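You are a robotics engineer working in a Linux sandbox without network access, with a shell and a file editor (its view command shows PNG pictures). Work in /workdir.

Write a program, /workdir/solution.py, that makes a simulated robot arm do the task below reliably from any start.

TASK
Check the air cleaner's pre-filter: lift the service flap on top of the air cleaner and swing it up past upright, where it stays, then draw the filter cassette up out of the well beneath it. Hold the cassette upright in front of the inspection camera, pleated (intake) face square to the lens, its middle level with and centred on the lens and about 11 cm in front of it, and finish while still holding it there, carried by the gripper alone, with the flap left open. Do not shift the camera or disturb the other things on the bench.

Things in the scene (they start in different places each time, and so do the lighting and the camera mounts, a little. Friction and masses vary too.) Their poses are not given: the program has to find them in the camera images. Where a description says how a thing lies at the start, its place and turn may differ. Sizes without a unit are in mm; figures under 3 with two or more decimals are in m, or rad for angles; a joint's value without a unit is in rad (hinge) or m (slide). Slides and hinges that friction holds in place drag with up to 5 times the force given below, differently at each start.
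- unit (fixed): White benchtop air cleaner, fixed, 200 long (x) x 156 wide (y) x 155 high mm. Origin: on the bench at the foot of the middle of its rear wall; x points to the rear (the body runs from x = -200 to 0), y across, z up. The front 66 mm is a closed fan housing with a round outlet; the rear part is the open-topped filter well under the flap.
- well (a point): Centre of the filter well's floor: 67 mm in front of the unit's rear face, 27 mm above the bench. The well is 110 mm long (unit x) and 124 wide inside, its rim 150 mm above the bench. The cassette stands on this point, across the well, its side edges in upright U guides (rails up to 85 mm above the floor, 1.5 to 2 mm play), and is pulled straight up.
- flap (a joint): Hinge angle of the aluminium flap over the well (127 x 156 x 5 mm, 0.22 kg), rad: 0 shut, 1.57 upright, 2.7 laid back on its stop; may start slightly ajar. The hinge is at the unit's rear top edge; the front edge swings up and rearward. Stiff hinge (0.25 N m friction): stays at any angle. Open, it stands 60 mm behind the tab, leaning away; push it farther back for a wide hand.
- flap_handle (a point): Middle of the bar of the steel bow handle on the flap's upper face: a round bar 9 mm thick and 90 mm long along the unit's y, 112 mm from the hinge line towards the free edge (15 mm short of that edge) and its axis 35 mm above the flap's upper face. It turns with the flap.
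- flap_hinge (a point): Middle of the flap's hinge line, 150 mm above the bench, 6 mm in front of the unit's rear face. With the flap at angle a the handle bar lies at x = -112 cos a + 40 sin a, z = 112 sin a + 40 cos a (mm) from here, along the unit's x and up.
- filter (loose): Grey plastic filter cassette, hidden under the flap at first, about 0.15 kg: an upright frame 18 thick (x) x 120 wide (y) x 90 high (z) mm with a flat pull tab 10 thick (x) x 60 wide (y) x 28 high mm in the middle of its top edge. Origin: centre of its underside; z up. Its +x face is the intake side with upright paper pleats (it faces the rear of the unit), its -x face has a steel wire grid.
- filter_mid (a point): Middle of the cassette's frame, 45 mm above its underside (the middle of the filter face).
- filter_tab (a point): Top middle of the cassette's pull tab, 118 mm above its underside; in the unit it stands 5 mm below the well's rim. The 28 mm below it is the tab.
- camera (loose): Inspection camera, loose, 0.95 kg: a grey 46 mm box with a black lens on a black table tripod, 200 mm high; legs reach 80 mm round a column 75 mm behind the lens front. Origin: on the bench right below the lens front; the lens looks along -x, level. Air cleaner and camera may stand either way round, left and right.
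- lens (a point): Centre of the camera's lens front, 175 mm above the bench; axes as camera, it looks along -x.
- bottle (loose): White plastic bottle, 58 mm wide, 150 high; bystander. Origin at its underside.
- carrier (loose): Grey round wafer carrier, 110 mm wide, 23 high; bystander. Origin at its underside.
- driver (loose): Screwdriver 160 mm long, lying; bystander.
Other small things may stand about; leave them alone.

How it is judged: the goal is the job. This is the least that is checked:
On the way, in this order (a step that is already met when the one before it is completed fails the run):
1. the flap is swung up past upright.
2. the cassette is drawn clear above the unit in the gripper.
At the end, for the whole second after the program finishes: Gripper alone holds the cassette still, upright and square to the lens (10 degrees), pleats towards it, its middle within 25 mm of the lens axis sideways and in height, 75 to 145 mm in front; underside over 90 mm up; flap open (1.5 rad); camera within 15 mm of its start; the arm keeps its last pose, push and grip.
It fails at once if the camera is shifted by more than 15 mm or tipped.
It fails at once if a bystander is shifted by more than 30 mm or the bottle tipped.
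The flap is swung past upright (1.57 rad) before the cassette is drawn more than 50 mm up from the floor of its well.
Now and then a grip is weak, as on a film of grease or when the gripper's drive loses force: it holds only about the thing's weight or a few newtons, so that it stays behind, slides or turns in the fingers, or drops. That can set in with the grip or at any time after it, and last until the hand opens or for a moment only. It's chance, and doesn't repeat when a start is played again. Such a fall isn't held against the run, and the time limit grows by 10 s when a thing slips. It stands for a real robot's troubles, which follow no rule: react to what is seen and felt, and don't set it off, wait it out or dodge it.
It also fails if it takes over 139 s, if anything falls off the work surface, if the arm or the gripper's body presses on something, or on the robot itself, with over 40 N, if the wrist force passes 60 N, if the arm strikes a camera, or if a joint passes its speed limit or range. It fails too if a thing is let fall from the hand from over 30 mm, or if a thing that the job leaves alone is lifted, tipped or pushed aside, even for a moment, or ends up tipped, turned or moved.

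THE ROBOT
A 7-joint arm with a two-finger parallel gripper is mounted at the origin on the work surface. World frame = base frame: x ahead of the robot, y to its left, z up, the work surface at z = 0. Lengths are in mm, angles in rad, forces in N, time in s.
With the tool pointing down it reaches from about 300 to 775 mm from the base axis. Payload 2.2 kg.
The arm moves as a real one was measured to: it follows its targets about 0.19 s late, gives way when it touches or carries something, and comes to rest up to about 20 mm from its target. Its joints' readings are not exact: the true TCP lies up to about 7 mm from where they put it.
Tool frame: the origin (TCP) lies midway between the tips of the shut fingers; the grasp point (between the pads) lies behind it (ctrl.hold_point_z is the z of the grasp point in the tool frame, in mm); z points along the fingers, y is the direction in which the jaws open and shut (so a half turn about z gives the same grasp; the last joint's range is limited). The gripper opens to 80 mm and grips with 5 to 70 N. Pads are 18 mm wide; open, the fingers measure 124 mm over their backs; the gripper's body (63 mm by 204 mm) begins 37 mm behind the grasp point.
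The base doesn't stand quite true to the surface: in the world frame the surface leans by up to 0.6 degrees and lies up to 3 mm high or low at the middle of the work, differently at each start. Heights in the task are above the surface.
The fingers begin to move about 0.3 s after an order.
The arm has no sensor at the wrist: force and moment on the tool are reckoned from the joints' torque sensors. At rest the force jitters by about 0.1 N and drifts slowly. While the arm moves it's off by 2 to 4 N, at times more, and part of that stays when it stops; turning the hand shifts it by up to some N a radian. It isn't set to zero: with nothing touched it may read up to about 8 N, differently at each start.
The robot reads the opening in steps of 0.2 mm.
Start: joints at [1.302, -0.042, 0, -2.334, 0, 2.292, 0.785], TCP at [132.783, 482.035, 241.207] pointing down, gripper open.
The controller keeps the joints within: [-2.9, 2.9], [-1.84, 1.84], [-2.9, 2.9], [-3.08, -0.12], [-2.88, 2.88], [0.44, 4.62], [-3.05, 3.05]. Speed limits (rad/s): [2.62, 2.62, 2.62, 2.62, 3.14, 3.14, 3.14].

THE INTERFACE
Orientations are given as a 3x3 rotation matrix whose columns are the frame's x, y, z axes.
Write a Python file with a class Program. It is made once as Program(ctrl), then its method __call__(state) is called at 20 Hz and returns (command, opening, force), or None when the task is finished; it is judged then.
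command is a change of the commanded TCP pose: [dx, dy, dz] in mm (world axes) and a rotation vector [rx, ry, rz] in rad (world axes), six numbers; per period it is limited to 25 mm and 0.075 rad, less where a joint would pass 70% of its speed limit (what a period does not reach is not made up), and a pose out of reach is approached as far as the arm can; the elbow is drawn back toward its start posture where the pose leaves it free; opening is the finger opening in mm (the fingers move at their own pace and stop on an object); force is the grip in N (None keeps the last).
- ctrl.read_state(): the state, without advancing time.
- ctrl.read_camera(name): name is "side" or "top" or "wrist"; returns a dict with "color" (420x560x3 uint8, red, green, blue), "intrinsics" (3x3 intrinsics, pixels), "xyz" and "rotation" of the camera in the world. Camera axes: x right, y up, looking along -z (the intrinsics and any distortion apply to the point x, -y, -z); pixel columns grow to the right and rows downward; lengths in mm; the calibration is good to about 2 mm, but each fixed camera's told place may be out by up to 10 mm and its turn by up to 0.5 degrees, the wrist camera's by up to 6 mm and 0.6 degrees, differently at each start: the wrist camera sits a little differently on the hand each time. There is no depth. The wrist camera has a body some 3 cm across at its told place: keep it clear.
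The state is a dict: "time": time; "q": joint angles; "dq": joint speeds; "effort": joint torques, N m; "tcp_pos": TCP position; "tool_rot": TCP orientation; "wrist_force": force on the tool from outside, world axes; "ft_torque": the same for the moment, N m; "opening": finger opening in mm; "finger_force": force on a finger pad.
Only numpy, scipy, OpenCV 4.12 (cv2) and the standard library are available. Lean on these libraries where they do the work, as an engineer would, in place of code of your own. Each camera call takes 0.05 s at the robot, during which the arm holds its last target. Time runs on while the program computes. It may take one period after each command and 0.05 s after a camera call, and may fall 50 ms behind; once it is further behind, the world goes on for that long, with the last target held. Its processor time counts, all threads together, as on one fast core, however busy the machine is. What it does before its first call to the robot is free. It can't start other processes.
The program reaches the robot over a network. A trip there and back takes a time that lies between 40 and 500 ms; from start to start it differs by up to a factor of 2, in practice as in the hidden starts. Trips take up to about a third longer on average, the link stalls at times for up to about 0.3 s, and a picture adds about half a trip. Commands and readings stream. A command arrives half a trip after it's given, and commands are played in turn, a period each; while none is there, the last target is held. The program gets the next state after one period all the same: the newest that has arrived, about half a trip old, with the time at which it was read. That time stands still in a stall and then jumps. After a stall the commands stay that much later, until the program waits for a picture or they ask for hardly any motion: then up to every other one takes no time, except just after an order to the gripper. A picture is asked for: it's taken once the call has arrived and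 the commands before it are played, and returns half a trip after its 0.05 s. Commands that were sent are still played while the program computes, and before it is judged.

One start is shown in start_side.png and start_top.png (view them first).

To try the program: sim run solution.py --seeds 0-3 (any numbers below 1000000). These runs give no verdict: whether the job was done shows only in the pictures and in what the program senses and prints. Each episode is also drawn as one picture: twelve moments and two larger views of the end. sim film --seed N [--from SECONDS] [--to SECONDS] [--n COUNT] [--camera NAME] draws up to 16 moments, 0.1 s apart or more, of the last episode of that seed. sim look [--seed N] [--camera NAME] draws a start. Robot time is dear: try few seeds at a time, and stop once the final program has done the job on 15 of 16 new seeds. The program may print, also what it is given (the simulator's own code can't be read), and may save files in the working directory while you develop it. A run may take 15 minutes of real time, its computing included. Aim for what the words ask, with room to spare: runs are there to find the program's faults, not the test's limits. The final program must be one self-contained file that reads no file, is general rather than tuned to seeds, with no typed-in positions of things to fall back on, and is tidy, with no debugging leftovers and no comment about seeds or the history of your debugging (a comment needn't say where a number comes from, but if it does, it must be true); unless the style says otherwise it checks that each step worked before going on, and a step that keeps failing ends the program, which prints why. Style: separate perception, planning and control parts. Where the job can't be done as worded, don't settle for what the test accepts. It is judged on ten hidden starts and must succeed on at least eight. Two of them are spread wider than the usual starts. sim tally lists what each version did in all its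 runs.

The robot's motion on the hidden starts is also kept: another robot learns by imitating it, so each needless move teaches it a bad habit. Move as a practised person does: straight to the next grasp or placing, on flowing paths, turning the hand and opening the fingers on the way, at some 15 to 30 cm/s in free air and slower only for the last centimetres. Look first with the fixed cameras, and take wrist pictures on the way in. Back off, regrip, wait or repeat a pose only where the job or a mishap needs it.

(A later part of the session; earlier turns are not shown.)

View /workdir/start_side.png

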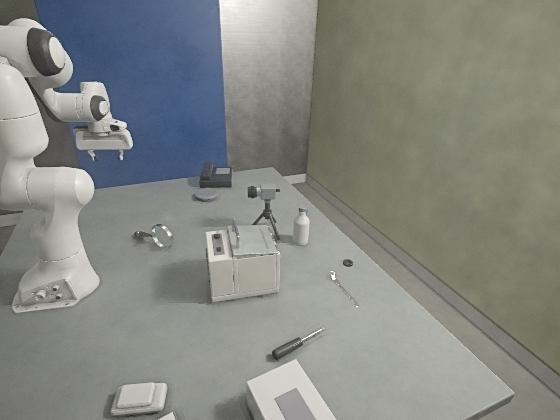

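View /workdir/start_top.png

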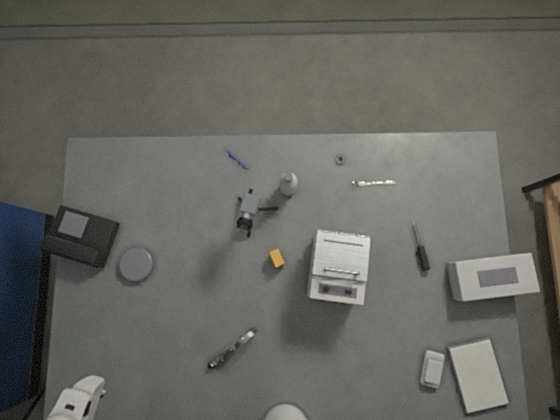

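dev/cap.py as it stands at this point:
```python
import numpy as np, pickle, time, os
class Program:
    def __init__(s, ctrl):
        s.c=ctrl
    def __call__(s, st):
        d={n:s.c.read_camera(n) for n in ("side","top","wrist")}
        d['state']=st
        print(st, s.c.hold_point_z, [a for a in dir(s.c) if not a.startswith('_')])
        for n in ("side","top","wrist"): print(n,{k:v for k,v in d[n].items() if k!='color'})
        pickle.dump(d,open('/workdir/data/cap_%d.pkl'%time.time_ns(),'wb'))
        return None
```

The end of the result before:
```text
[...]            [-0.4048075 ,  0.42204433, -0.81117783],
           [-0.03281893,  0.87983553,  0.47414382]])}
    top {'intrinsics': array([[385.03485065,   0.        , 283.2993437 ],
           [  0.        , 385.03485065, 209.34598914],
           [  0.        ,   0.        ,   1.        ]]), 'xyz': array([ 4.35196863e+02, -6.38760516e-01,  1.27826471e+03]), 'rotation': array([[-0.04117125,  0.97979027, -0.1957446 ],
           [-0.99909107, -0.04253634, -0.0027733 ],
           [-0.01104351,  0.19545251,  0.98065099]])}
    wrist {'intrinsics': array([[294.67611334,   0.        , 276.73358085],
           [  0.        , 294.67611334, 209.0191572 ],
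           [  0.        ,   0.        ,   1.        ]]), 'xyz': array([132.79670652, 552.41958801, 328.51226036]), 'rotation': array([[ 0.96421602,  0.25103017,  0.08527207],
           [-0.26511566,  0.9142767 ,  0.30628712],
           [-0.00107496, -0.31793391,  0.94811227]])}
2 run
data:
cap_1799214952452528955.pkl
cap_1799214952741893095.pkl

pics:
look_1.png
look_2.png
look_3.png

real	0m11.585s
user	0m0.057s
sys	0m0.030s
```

```bash
cd /workdir; sed -i '/print/d' dev/cap.py; time sim run dev/cap.py --seeds 2-23 | tail -3; cat > dev/mont.py <<'E'
import pickle,glob,cv2,numpy as np,os
fs=sorted(glob.glob('/workdir/data/cap_*.pkl'))
print(len(fs))
for i,f in enumerate(fs): os.rename(f,'/workdir/data/s%d.pkl'%i)
D=[pickle.load(open('/workdir/data/s%d.pkl'%i,'rb')) for i in range(24)]
for n in('top','side'):
  for k in range(2):
    ims=[d[n]['color'][:,:,::-1].copy() for d in D[12*k:12*k+12]]
    for i,m in enumerate(ims): cv2.putText(m,str(12*k+i),(5,20),0,.7,(0,0,255),2)
    cv2.imwrite('/workdir/pics/m_%s%d.png'%(n,k),np.vstack([np.hstack(ims[3*r:3*r+3]) for r in range(4)]))
E
python3 dev/mont.py
```

View /workdir/pics/m_top0.png

View /workdir/pics/m_side0.png

View /workdir/pics/m_top1.png

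View /workdir/pics/m_side1.png

```text
seed 23: ran (3.76 s)
  peaks (forces smoothed over 0.04 s; joint_speed as a share of its limit): {'wrist_N': 0.03, 'joint_speed': 0.0}
22 run
24

real	1m18.497s
user	0m0.041s
sys	0m0.014s
```

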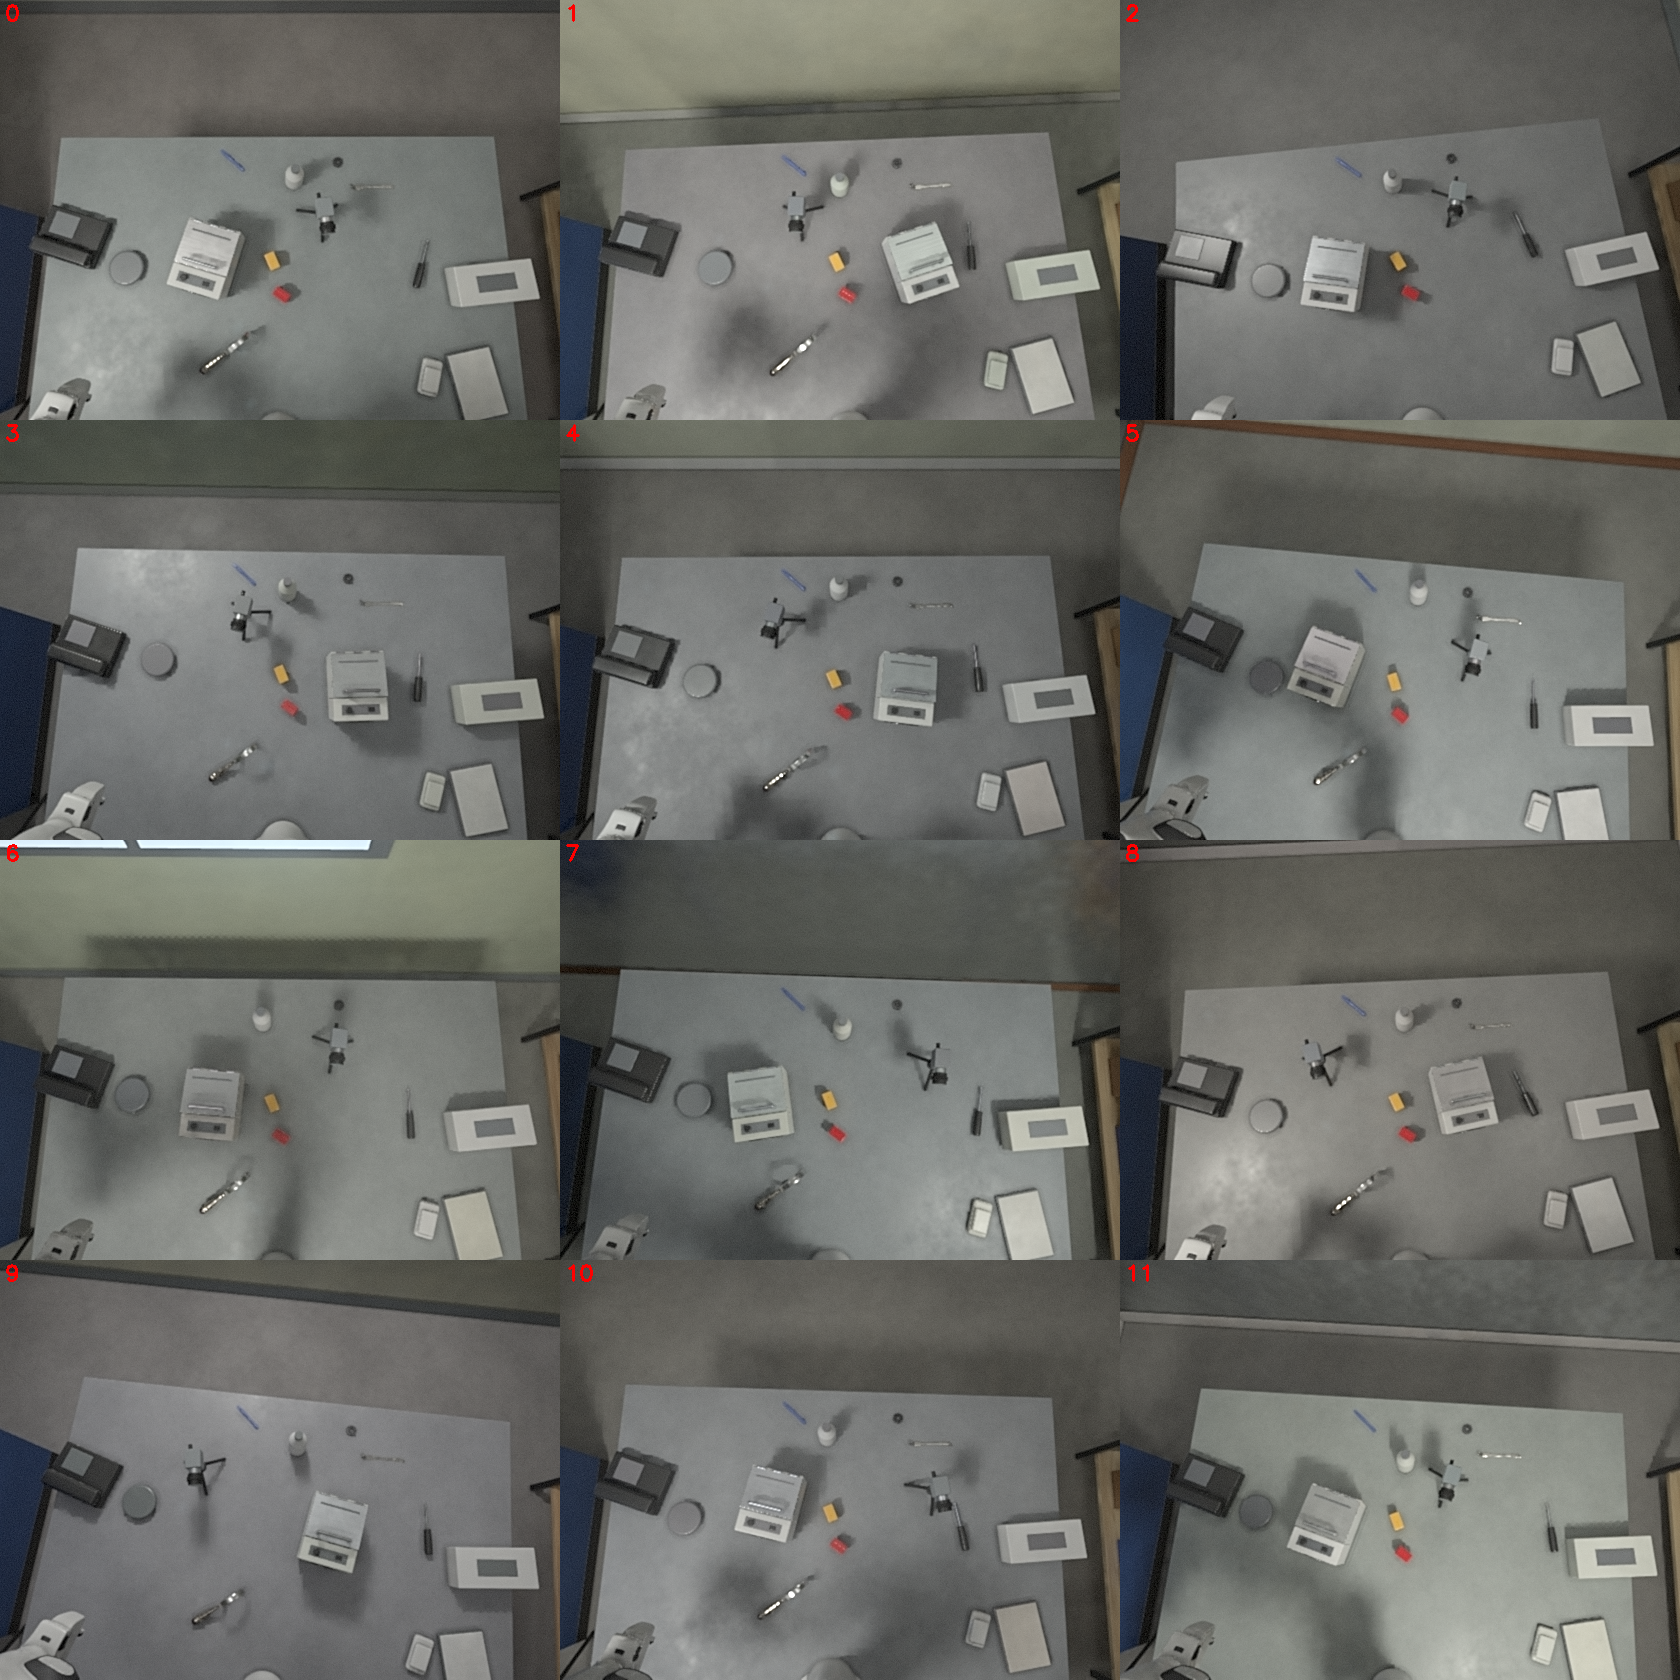

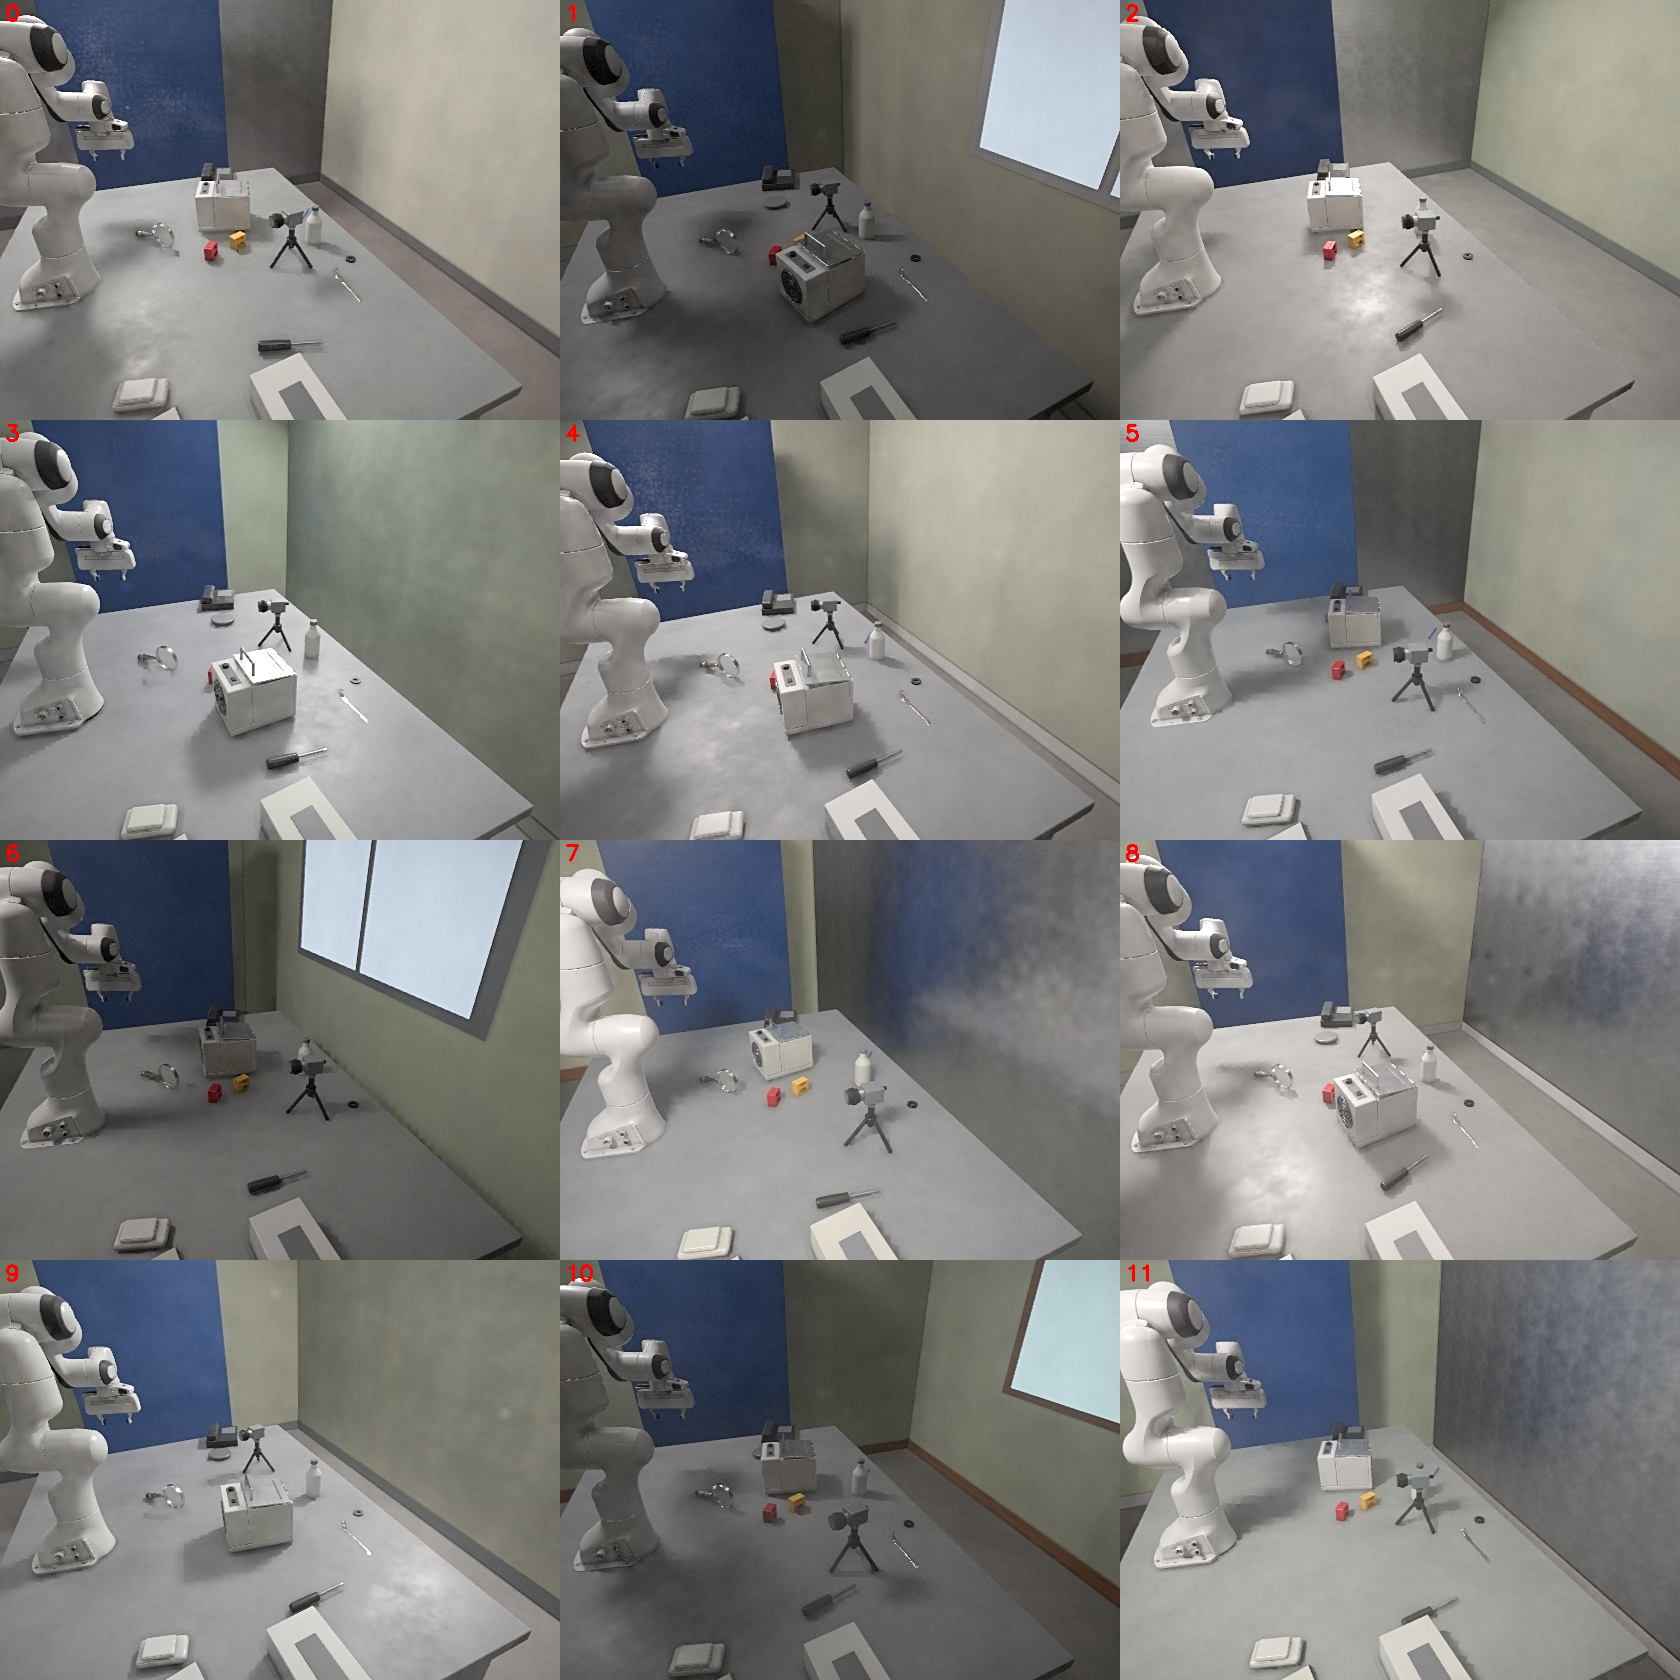

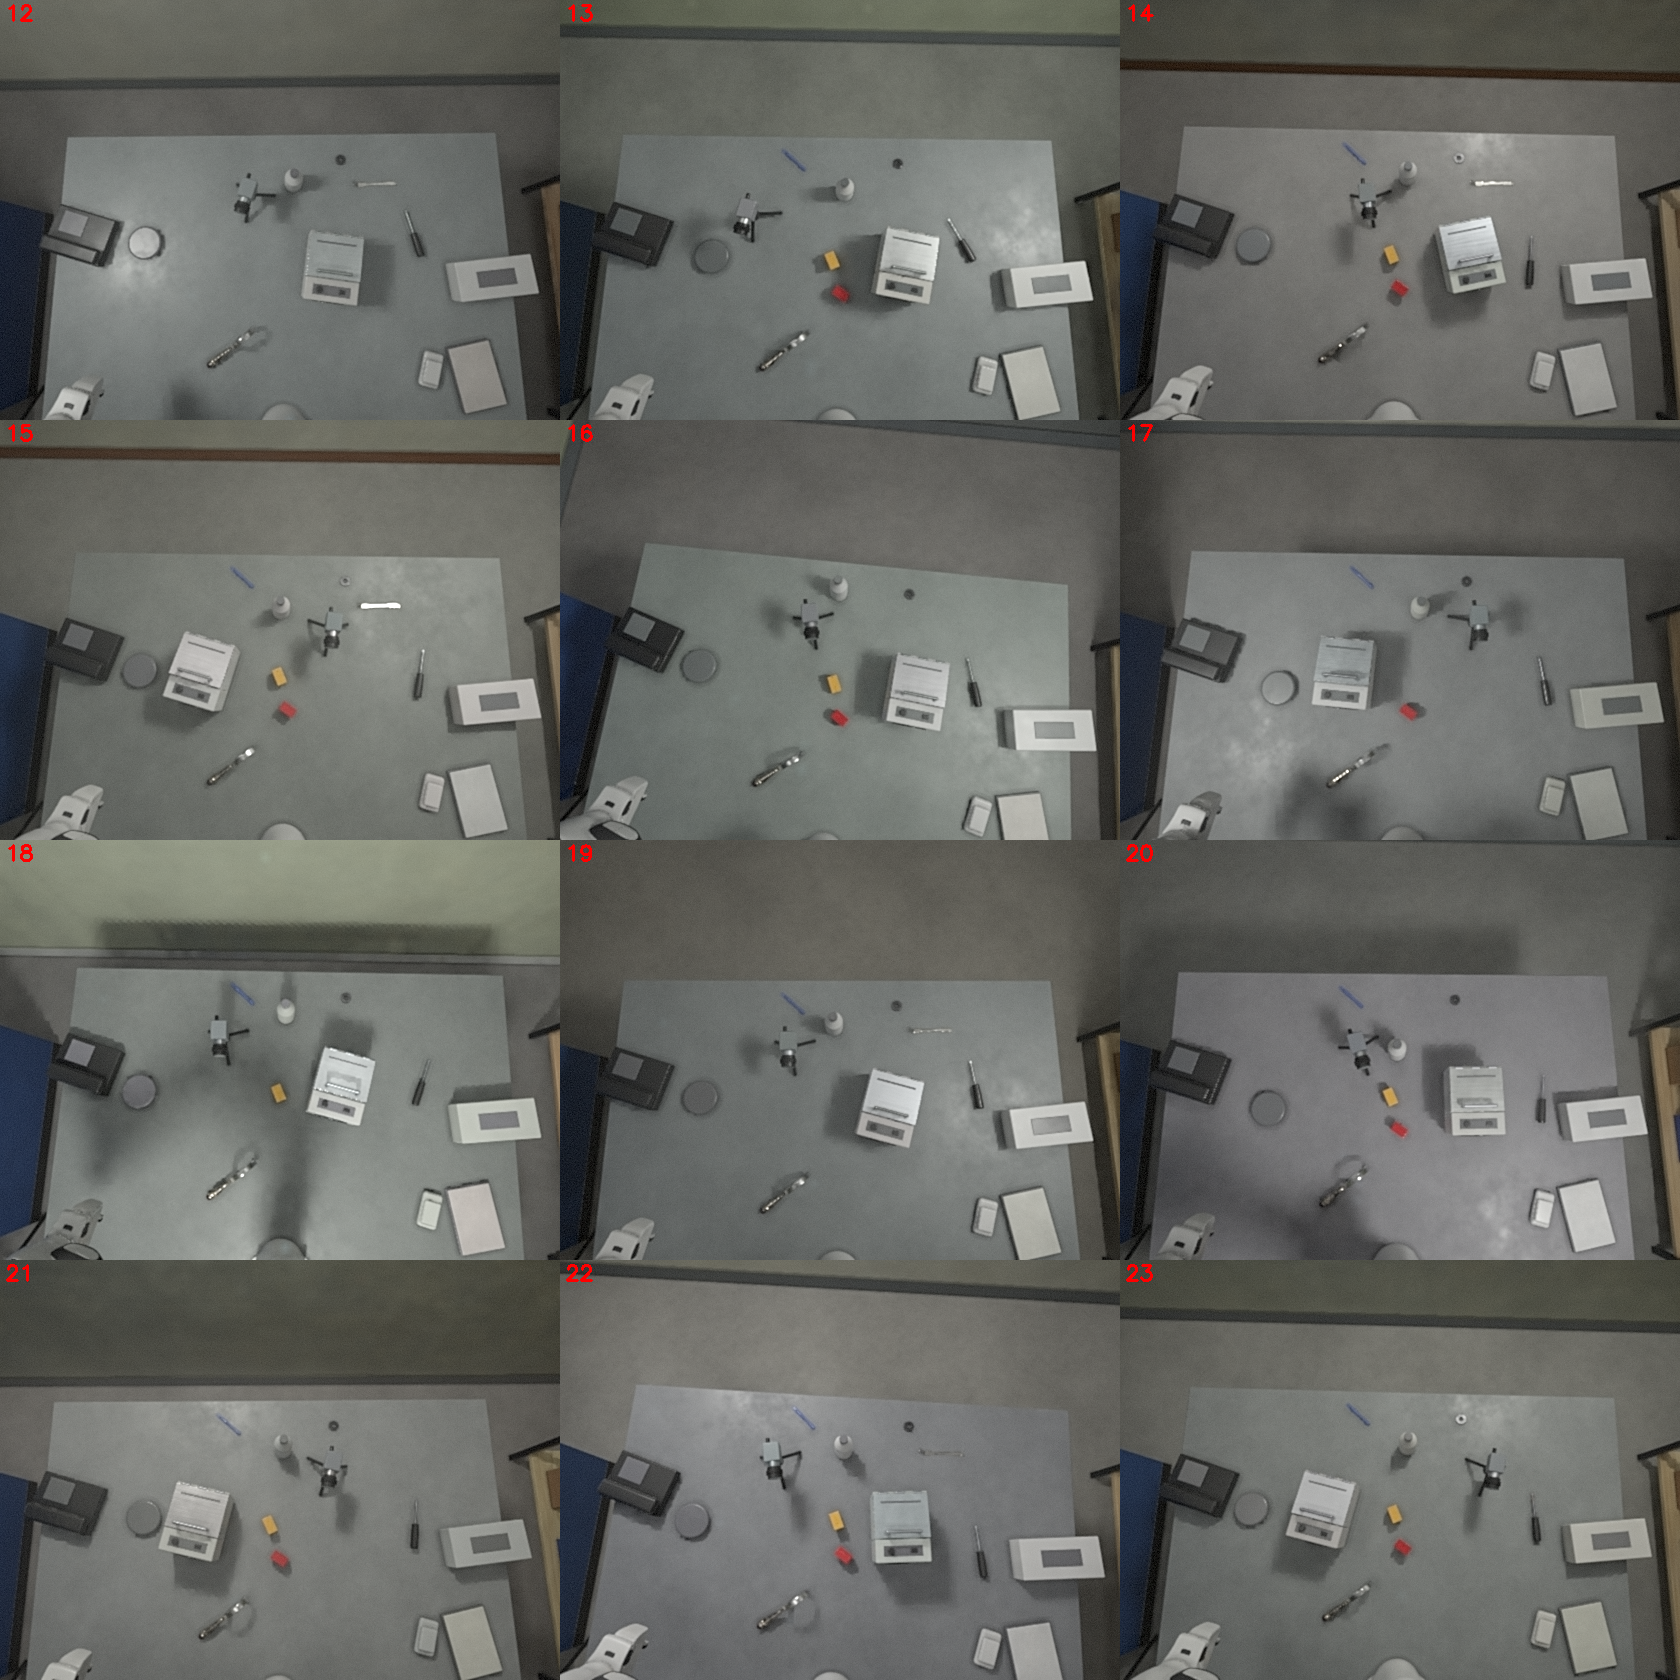

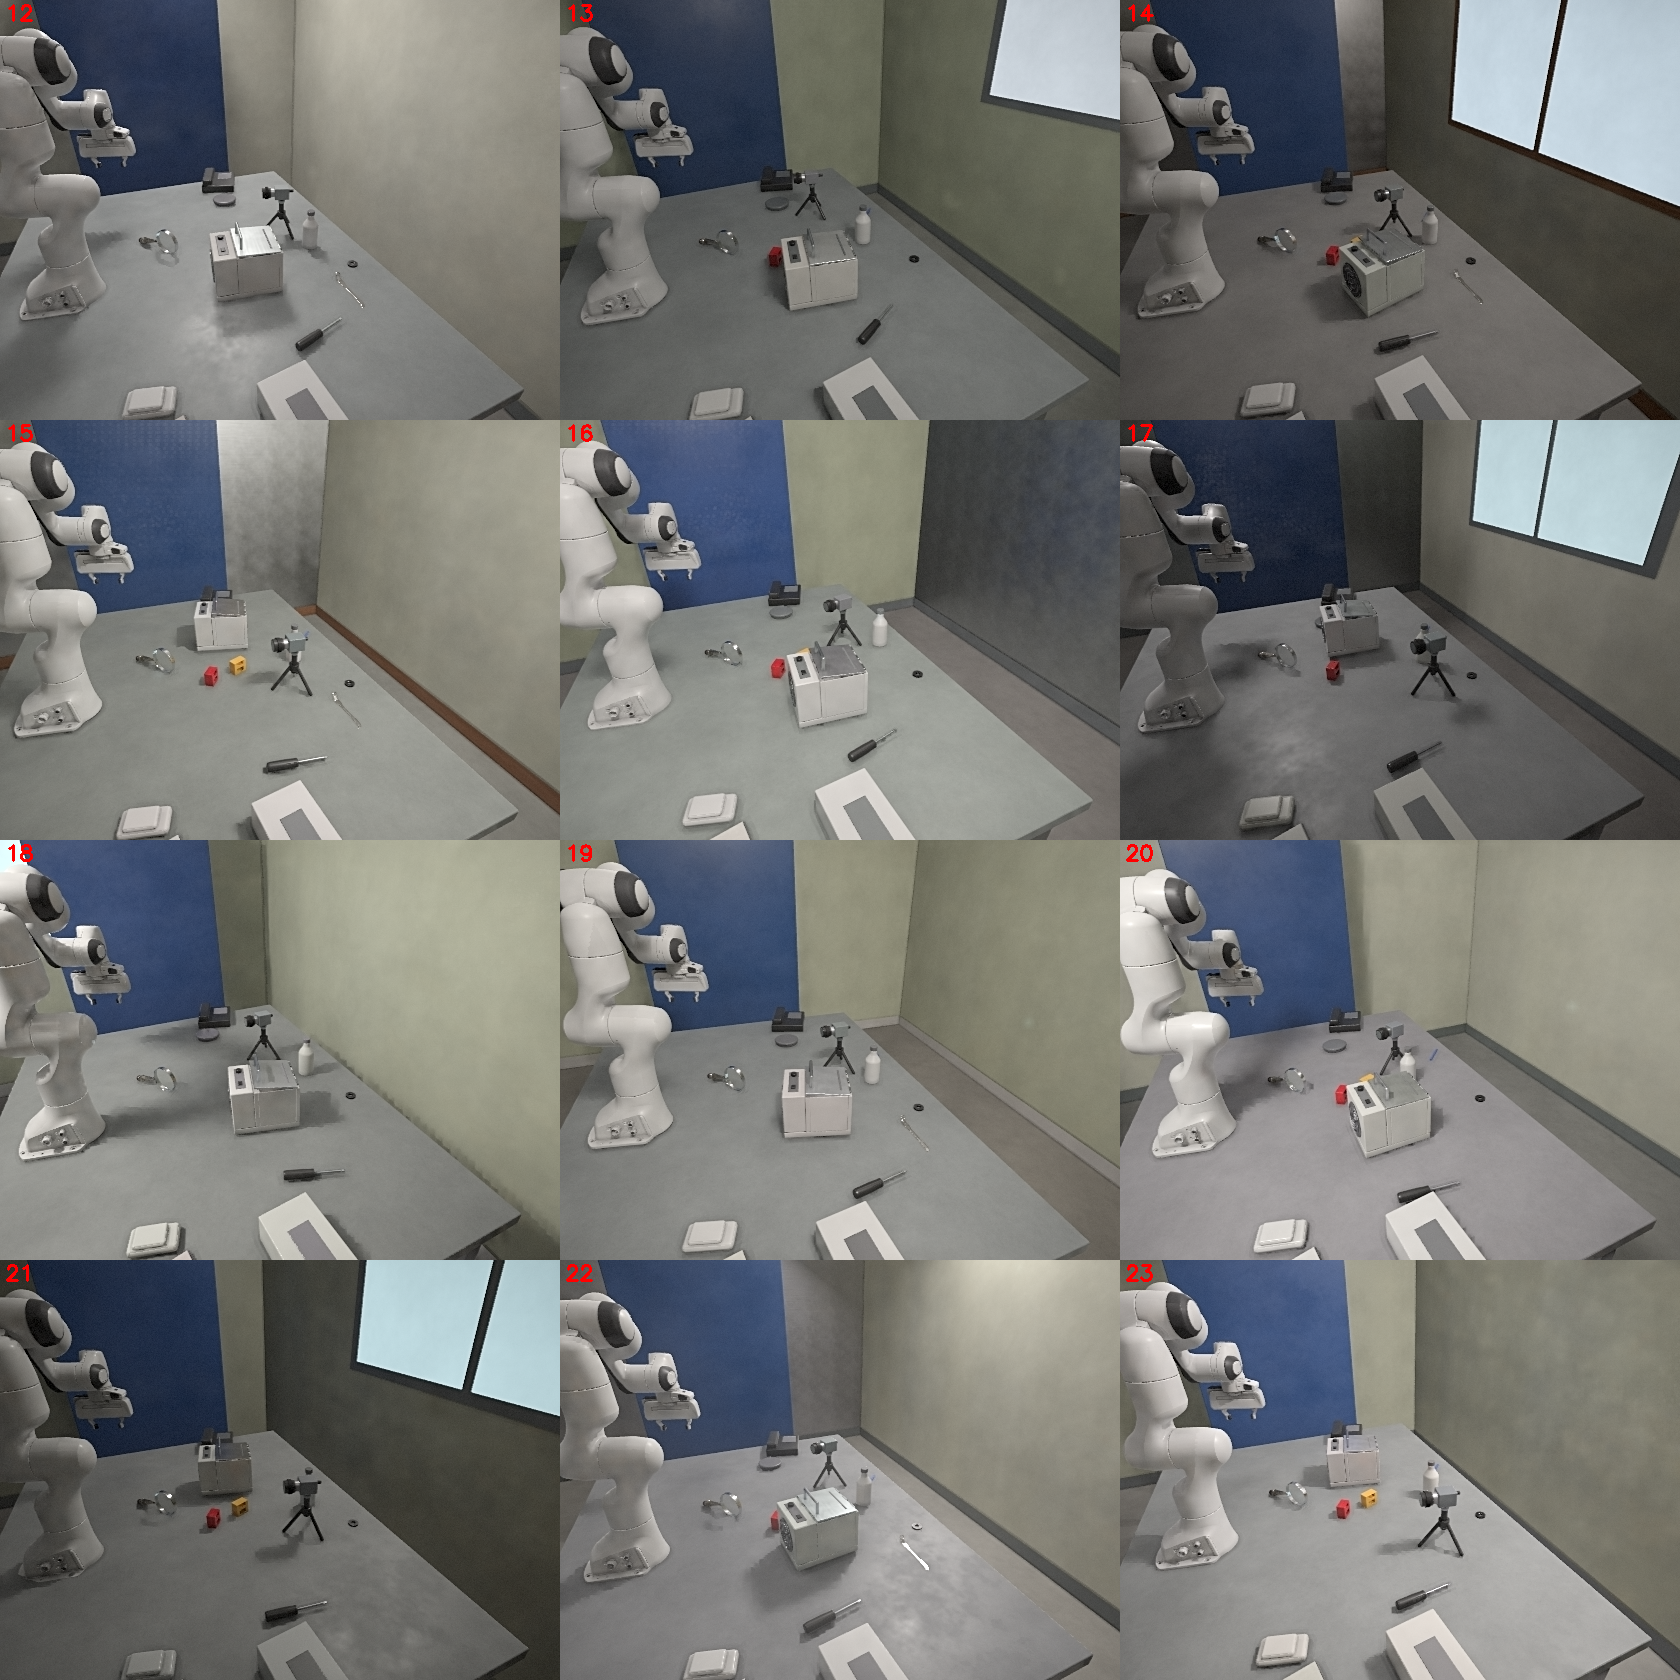

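```bash
cd /workdir; cat > dev/u.py <<'E'
import pickle,cv2,numpy as np
def load(i): return pickle.load(open('/workdir/data/s%d.pkl'%i,'rb'))
def proj(c,P):
    p=(np.asarray(P,float)-c['xyz'])@c['rotation']; K=c['intrinsics']
    return np.stack([K[0,2]+K[0,0]*p[...,0]/-p[...,2],K[1,2]+K[1,1]*p[...,1]/p[...,2]],-1)
def ortho(c,z,x0,x1,y0,y1,s):
    X,Y=np.meshgrid(np.arange(x1,x0,-s),np.arange(y1,y0,-s),indexing='ij')
    uv=proj(c,np.stack([X,Y,0*X+z],-1)).astype('f4')
    return cv2.remap(c['color'],uv[...,0],uv[...,1],cv2.INTER_CUBIC)[:,:,::-1].copy()
def grid(ims,n):
    ims=list(ims)
    while len(ims)%n: ims.append(ims[0]*0)
    return np.vstack([np.hstack(ims[i:i+n]) for i in range(0,len(ims),n)])
E
cd dev; python3 -c "
from u import *
ims=[]
for i in (0,1,4,7,13,20):
    m=ortho(load(i)['top'],160,300,850,-400,400,1)
    for x in range(300,850,100): cv2.putText(m,str(x),(0,850-x),0,.5,(0,0,255)); cv2.line(m,(0,850-x),(20,850-x),(0,0,255))
    ims.append(m)
cv2.imwrite('../pics/a.png',grid(ims,2))
"
```

View /workdir/pics/a.png

View /workdir/pics/look_2.png

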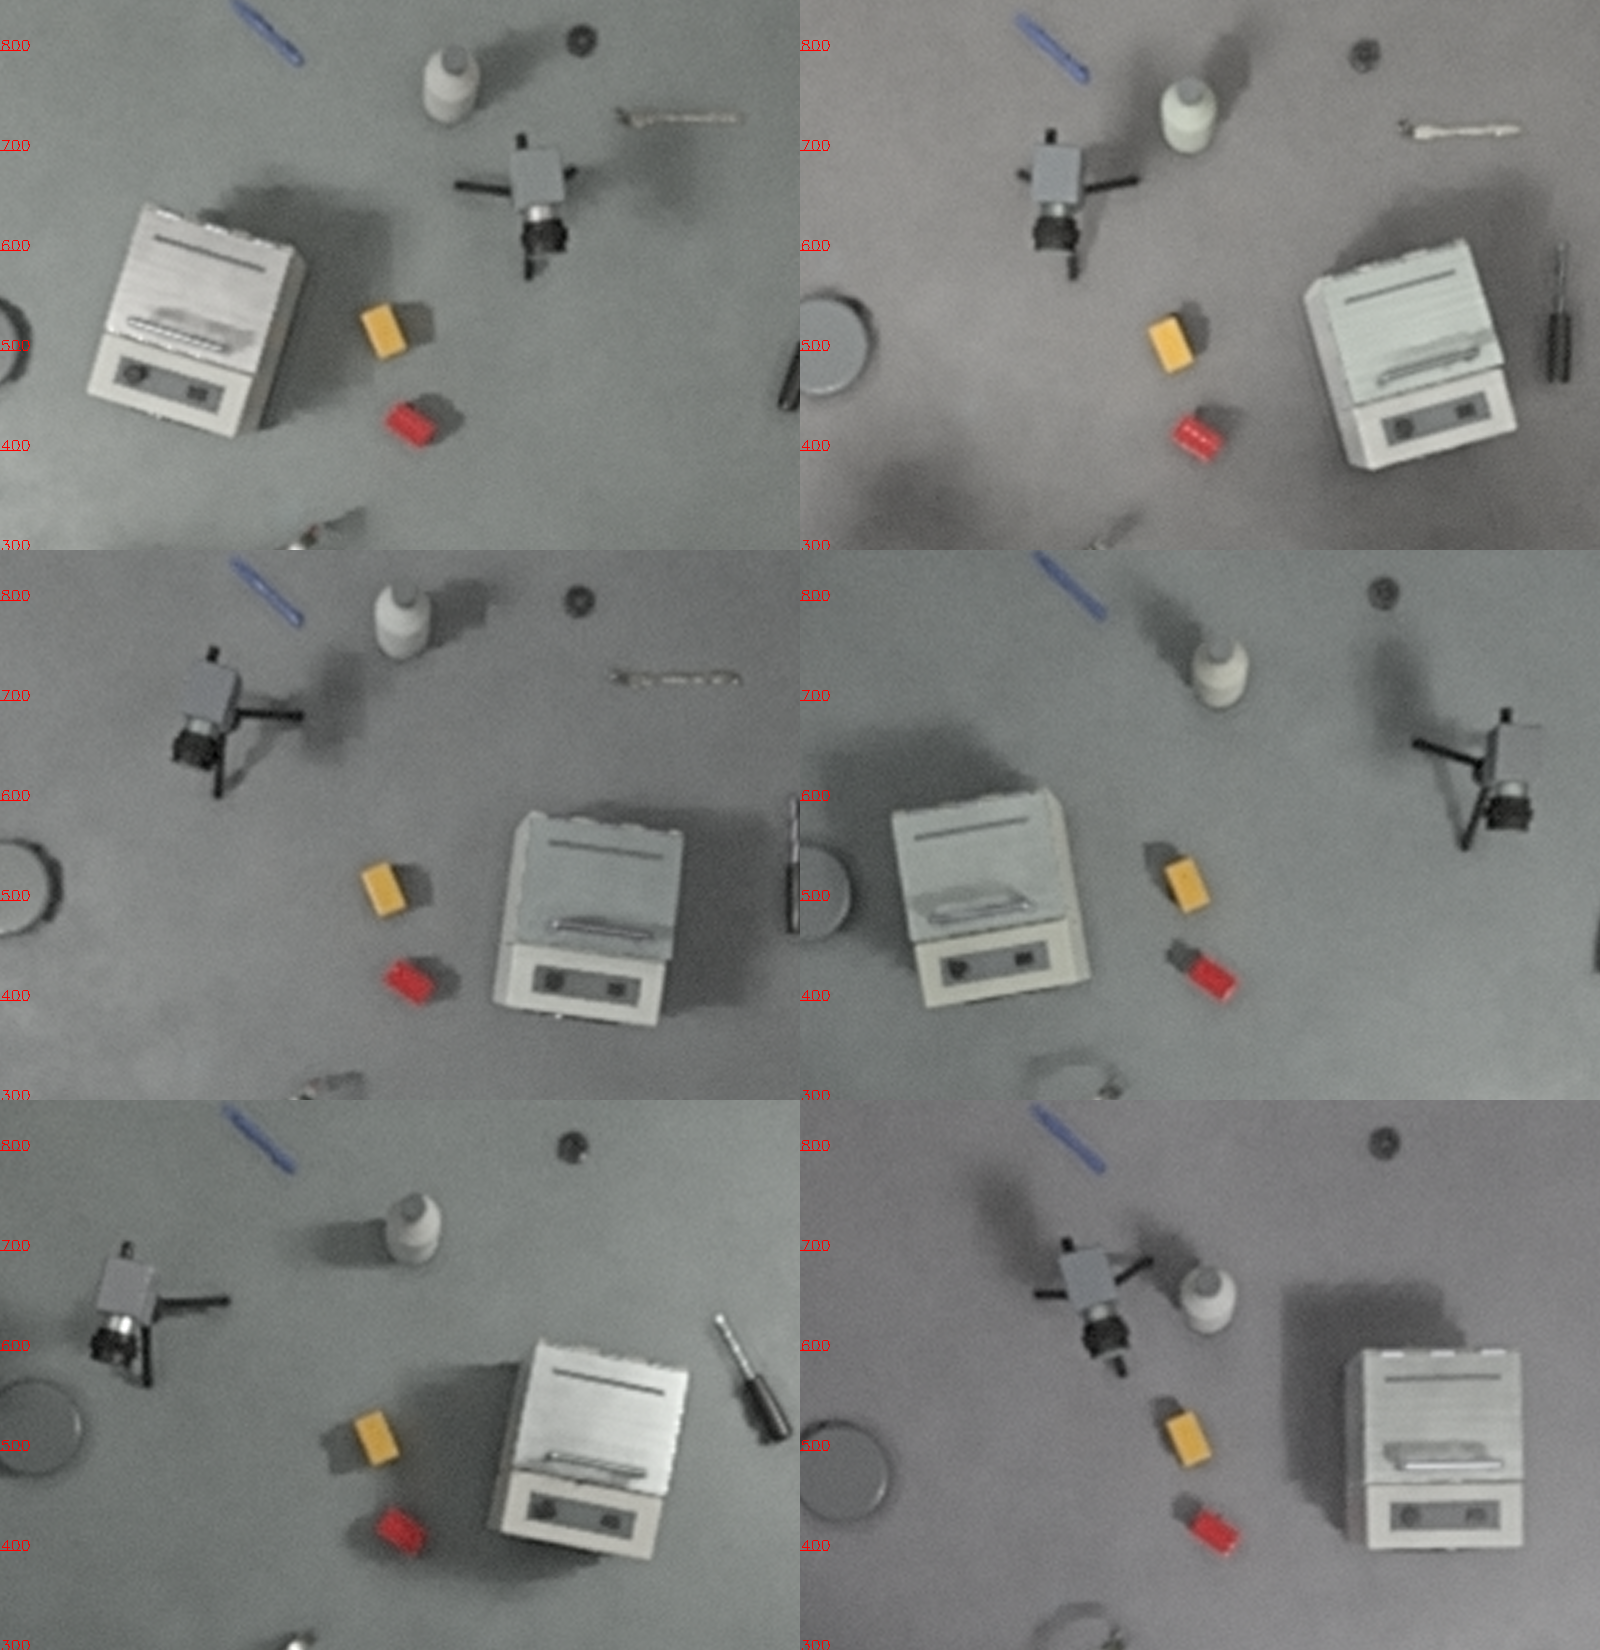

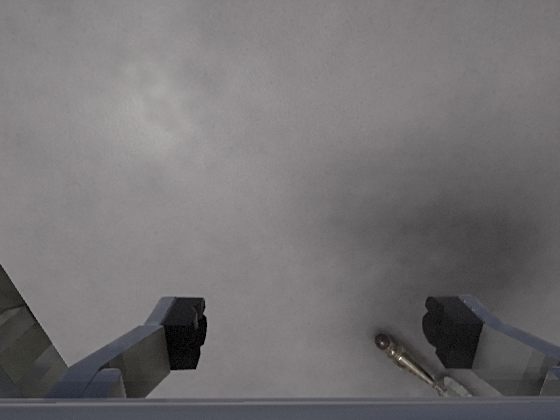

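```bash
cd /workdir/dev; cat > coarse.py <<'E'
import numpy as np,cv2
from u import *
def Rz(a): c,s=np.cos(a),np.sin(a); return np.array([[c,-s,0],[s,c,0],[0,0,1.]])
def plan(c,g,o,yaw,z,xs,ys):
    X,Y=np.meshgrid(xs,ys,indexing='ij')
    P=np.stack([X,Y,0*X],-1)@Rz(yaw).T+[o[0],o[1],z]
    uv=proj(c,P).astype('f4')
    return cv2.remap(g,uv[...,0],uv[...,1],cv2.INTER_LINEAR,borderMode=cv2.BORDER_REPLICATE)
def paint(xs,ys,bg,rects):
    X,Y=np.meshgrid(xs,ys,indexing='ij'); T=0*X+bg; s=xs[1]-xs[0]
    for x0,x1,y0,y1,v in rects:
        w=np.clip(np.minimum(X-x0,x1-X)/s+.5,0,1)*np.clip(np.minimum(Y-y0,y1-Y)/s+.5,0,1)
        T=T*(1-w)+v*w
    return T.astype('f4')
def search(c,z,xs,ys,T,yaws):
    g=np.log(cv2.cvtColor(c['color'],cv2.COLOR_RGB2GRAY).astype('f4')+20); s=xs[1]-xs[0]
    gx=np.arange(-480,480,s); best=(-1,)
    for a in yaws:
        r=cv2.matchTemplate(plan(c,g,(550,0),a,z,gx,gx),T,cv2.TM_CCOEFF_NORMED)
        _,m,_,(j,i)=cv2.minMaxLoc(r)
        if m>best[0]: best=(m,(Rz(a)@[gx[i]-xs[0],gx[j]-ys[0],0])[:2]+[550,0],a)
    return best
def unit(c):
    xs=np.arange(-212,-130,3.);ys=np.arange(-78,79,3.)
    T=paint(xs,ys,.5,[(-200,-134,-90,90,1),(-134,0,-90,90,.8),(-183,-151,-54,54,.45),(-176,-158,23,42,.1),(-173,-161,-41,-24,.1)])
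    return search(c,155,xs,ys,T,np.radians(np.arange(-45,46,3)))
def cam(c):
    xs=np.arange(-12,132,3.);ys=np.arange(-36,37,3.)
    T=paint(xs,ys,.8,[(0,32,-21,21,0),(46,102,-23,23,.95),(102,116,-5,5,.1)])
    return search(c,185,xs,ys,T,np.radians(np.arange(-45,46,3)))
if __name__=='__main__':
    A=[];B=[]
    for i in range(24):
        c=load(i)['top'];u=unit(c);k=cam(c);print(i,np.round([u[0],*u[1],np.degrees(u[2])],2),np.round([k[0],*k[1],np.degrees(k[2])],2))
        A.append(plan(c,c['color'],u[1],u[2],155,np.arange(30,-230,-1.),np.arange(110,-110,-1.)))
        B.append(plan(c,c['color'],k[1],k[2],185,np.arange(180,-80,-1.),np.arange(110,-110,-1.)))
    cv2.imwrite('../pics/a.png',grid(A+B,8)[:,:,::-1])
E
python3 coarse.py
```

View /workdir/pics/a.png

```text
0 [  0.9  627.91 190.32 -15.  ] [   0.79  595.86 -143.6    12.  ]
1 [   0.87  593.71 -190.17   15.  ] [  0.83 596.7  140.64   3.  ]
2 [  0.9  604.52 184.16 -15.  ] [   0.79  630.71 -161.62   -9.  ]
3 [   0.83  584.12 -211.5     3.  ] [  0.8  378.48 -38.57 -24.  ]
4 [   0.9   582.01 -202.46   -6.  ] [  0.78 630.26 199.91  -9.  ]
5 [  0.88 633.92 201.13 -15.  ] [   0.8   546.89 -201.78   -6.  ]
6 [  0.83 607.23 181.01  -6.  ] [   0.83  628.   -171.      0.  ]
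7 [  0.85 603.18 233.19   9.  ] [  0.75 426.96  21.21 -45.  ]
8 [   0.89  632.53 -163.1     9.  ] [  0.8 606.8 237.1  21. ]
9 [   0.86  597.75 -171.58   -9.  ] [  0.78 583.19 247.36  18.  ]
10 [  0.91 638.83 177.41 -12.  ] [  0.84 426.25 -19.8  -33.  ]
11 [  0.89 574.14 194.04 -18.  ] [   0.8   570.69 -118.7    -9.  ]
12 [   0.91  593.7  -158.79   -9.  ] [  0.81 654.08 120.2   -9.  ]
13 [   0.81  598.2  -215.74  -12.  ] [ 7.2000e-01  7.8335e+02 -1.7819e+02  4.5000e+01]
14 [   0.78  616.6  -188.27   12.  ] [  0.76 610.7   89.58  12.  ]
15 [  0.79 619.84 229.75 -15.  ] [  0.8  384.5   19.34 -30.  ]
16 [   0.88  610.44 -247.67   -6.  ] [  0.78 632.25  86.66  18.  ]
17 [  0.9  618.85 176.77  -6.  ] [   0.78  615.91 -205.22    9.  ]
18 [   0.84  637.51 -191.16  -15.  ] [  0.8  620.56 187.34   9.  ]
19 [   0.8   605.06 -173.15  -15.  ] [  0.74 622.1  146.34   6.  ]
20 [   0.92  603.   -246.      0.  ] [  0.8  596.37  88.49  21.  ]
21 [  0.81 635.68 219.3  -15.  ] [  0.76 397.26   4.24 -45.  ]
22 [   0.87  605.04 -160.12    6.  ] [  0.79 620.7  190.15  18.  ]
23 [  0.79 621.55 201.34 -15.  ] [  0.74 398.58  -1.82 -33.  ]
```

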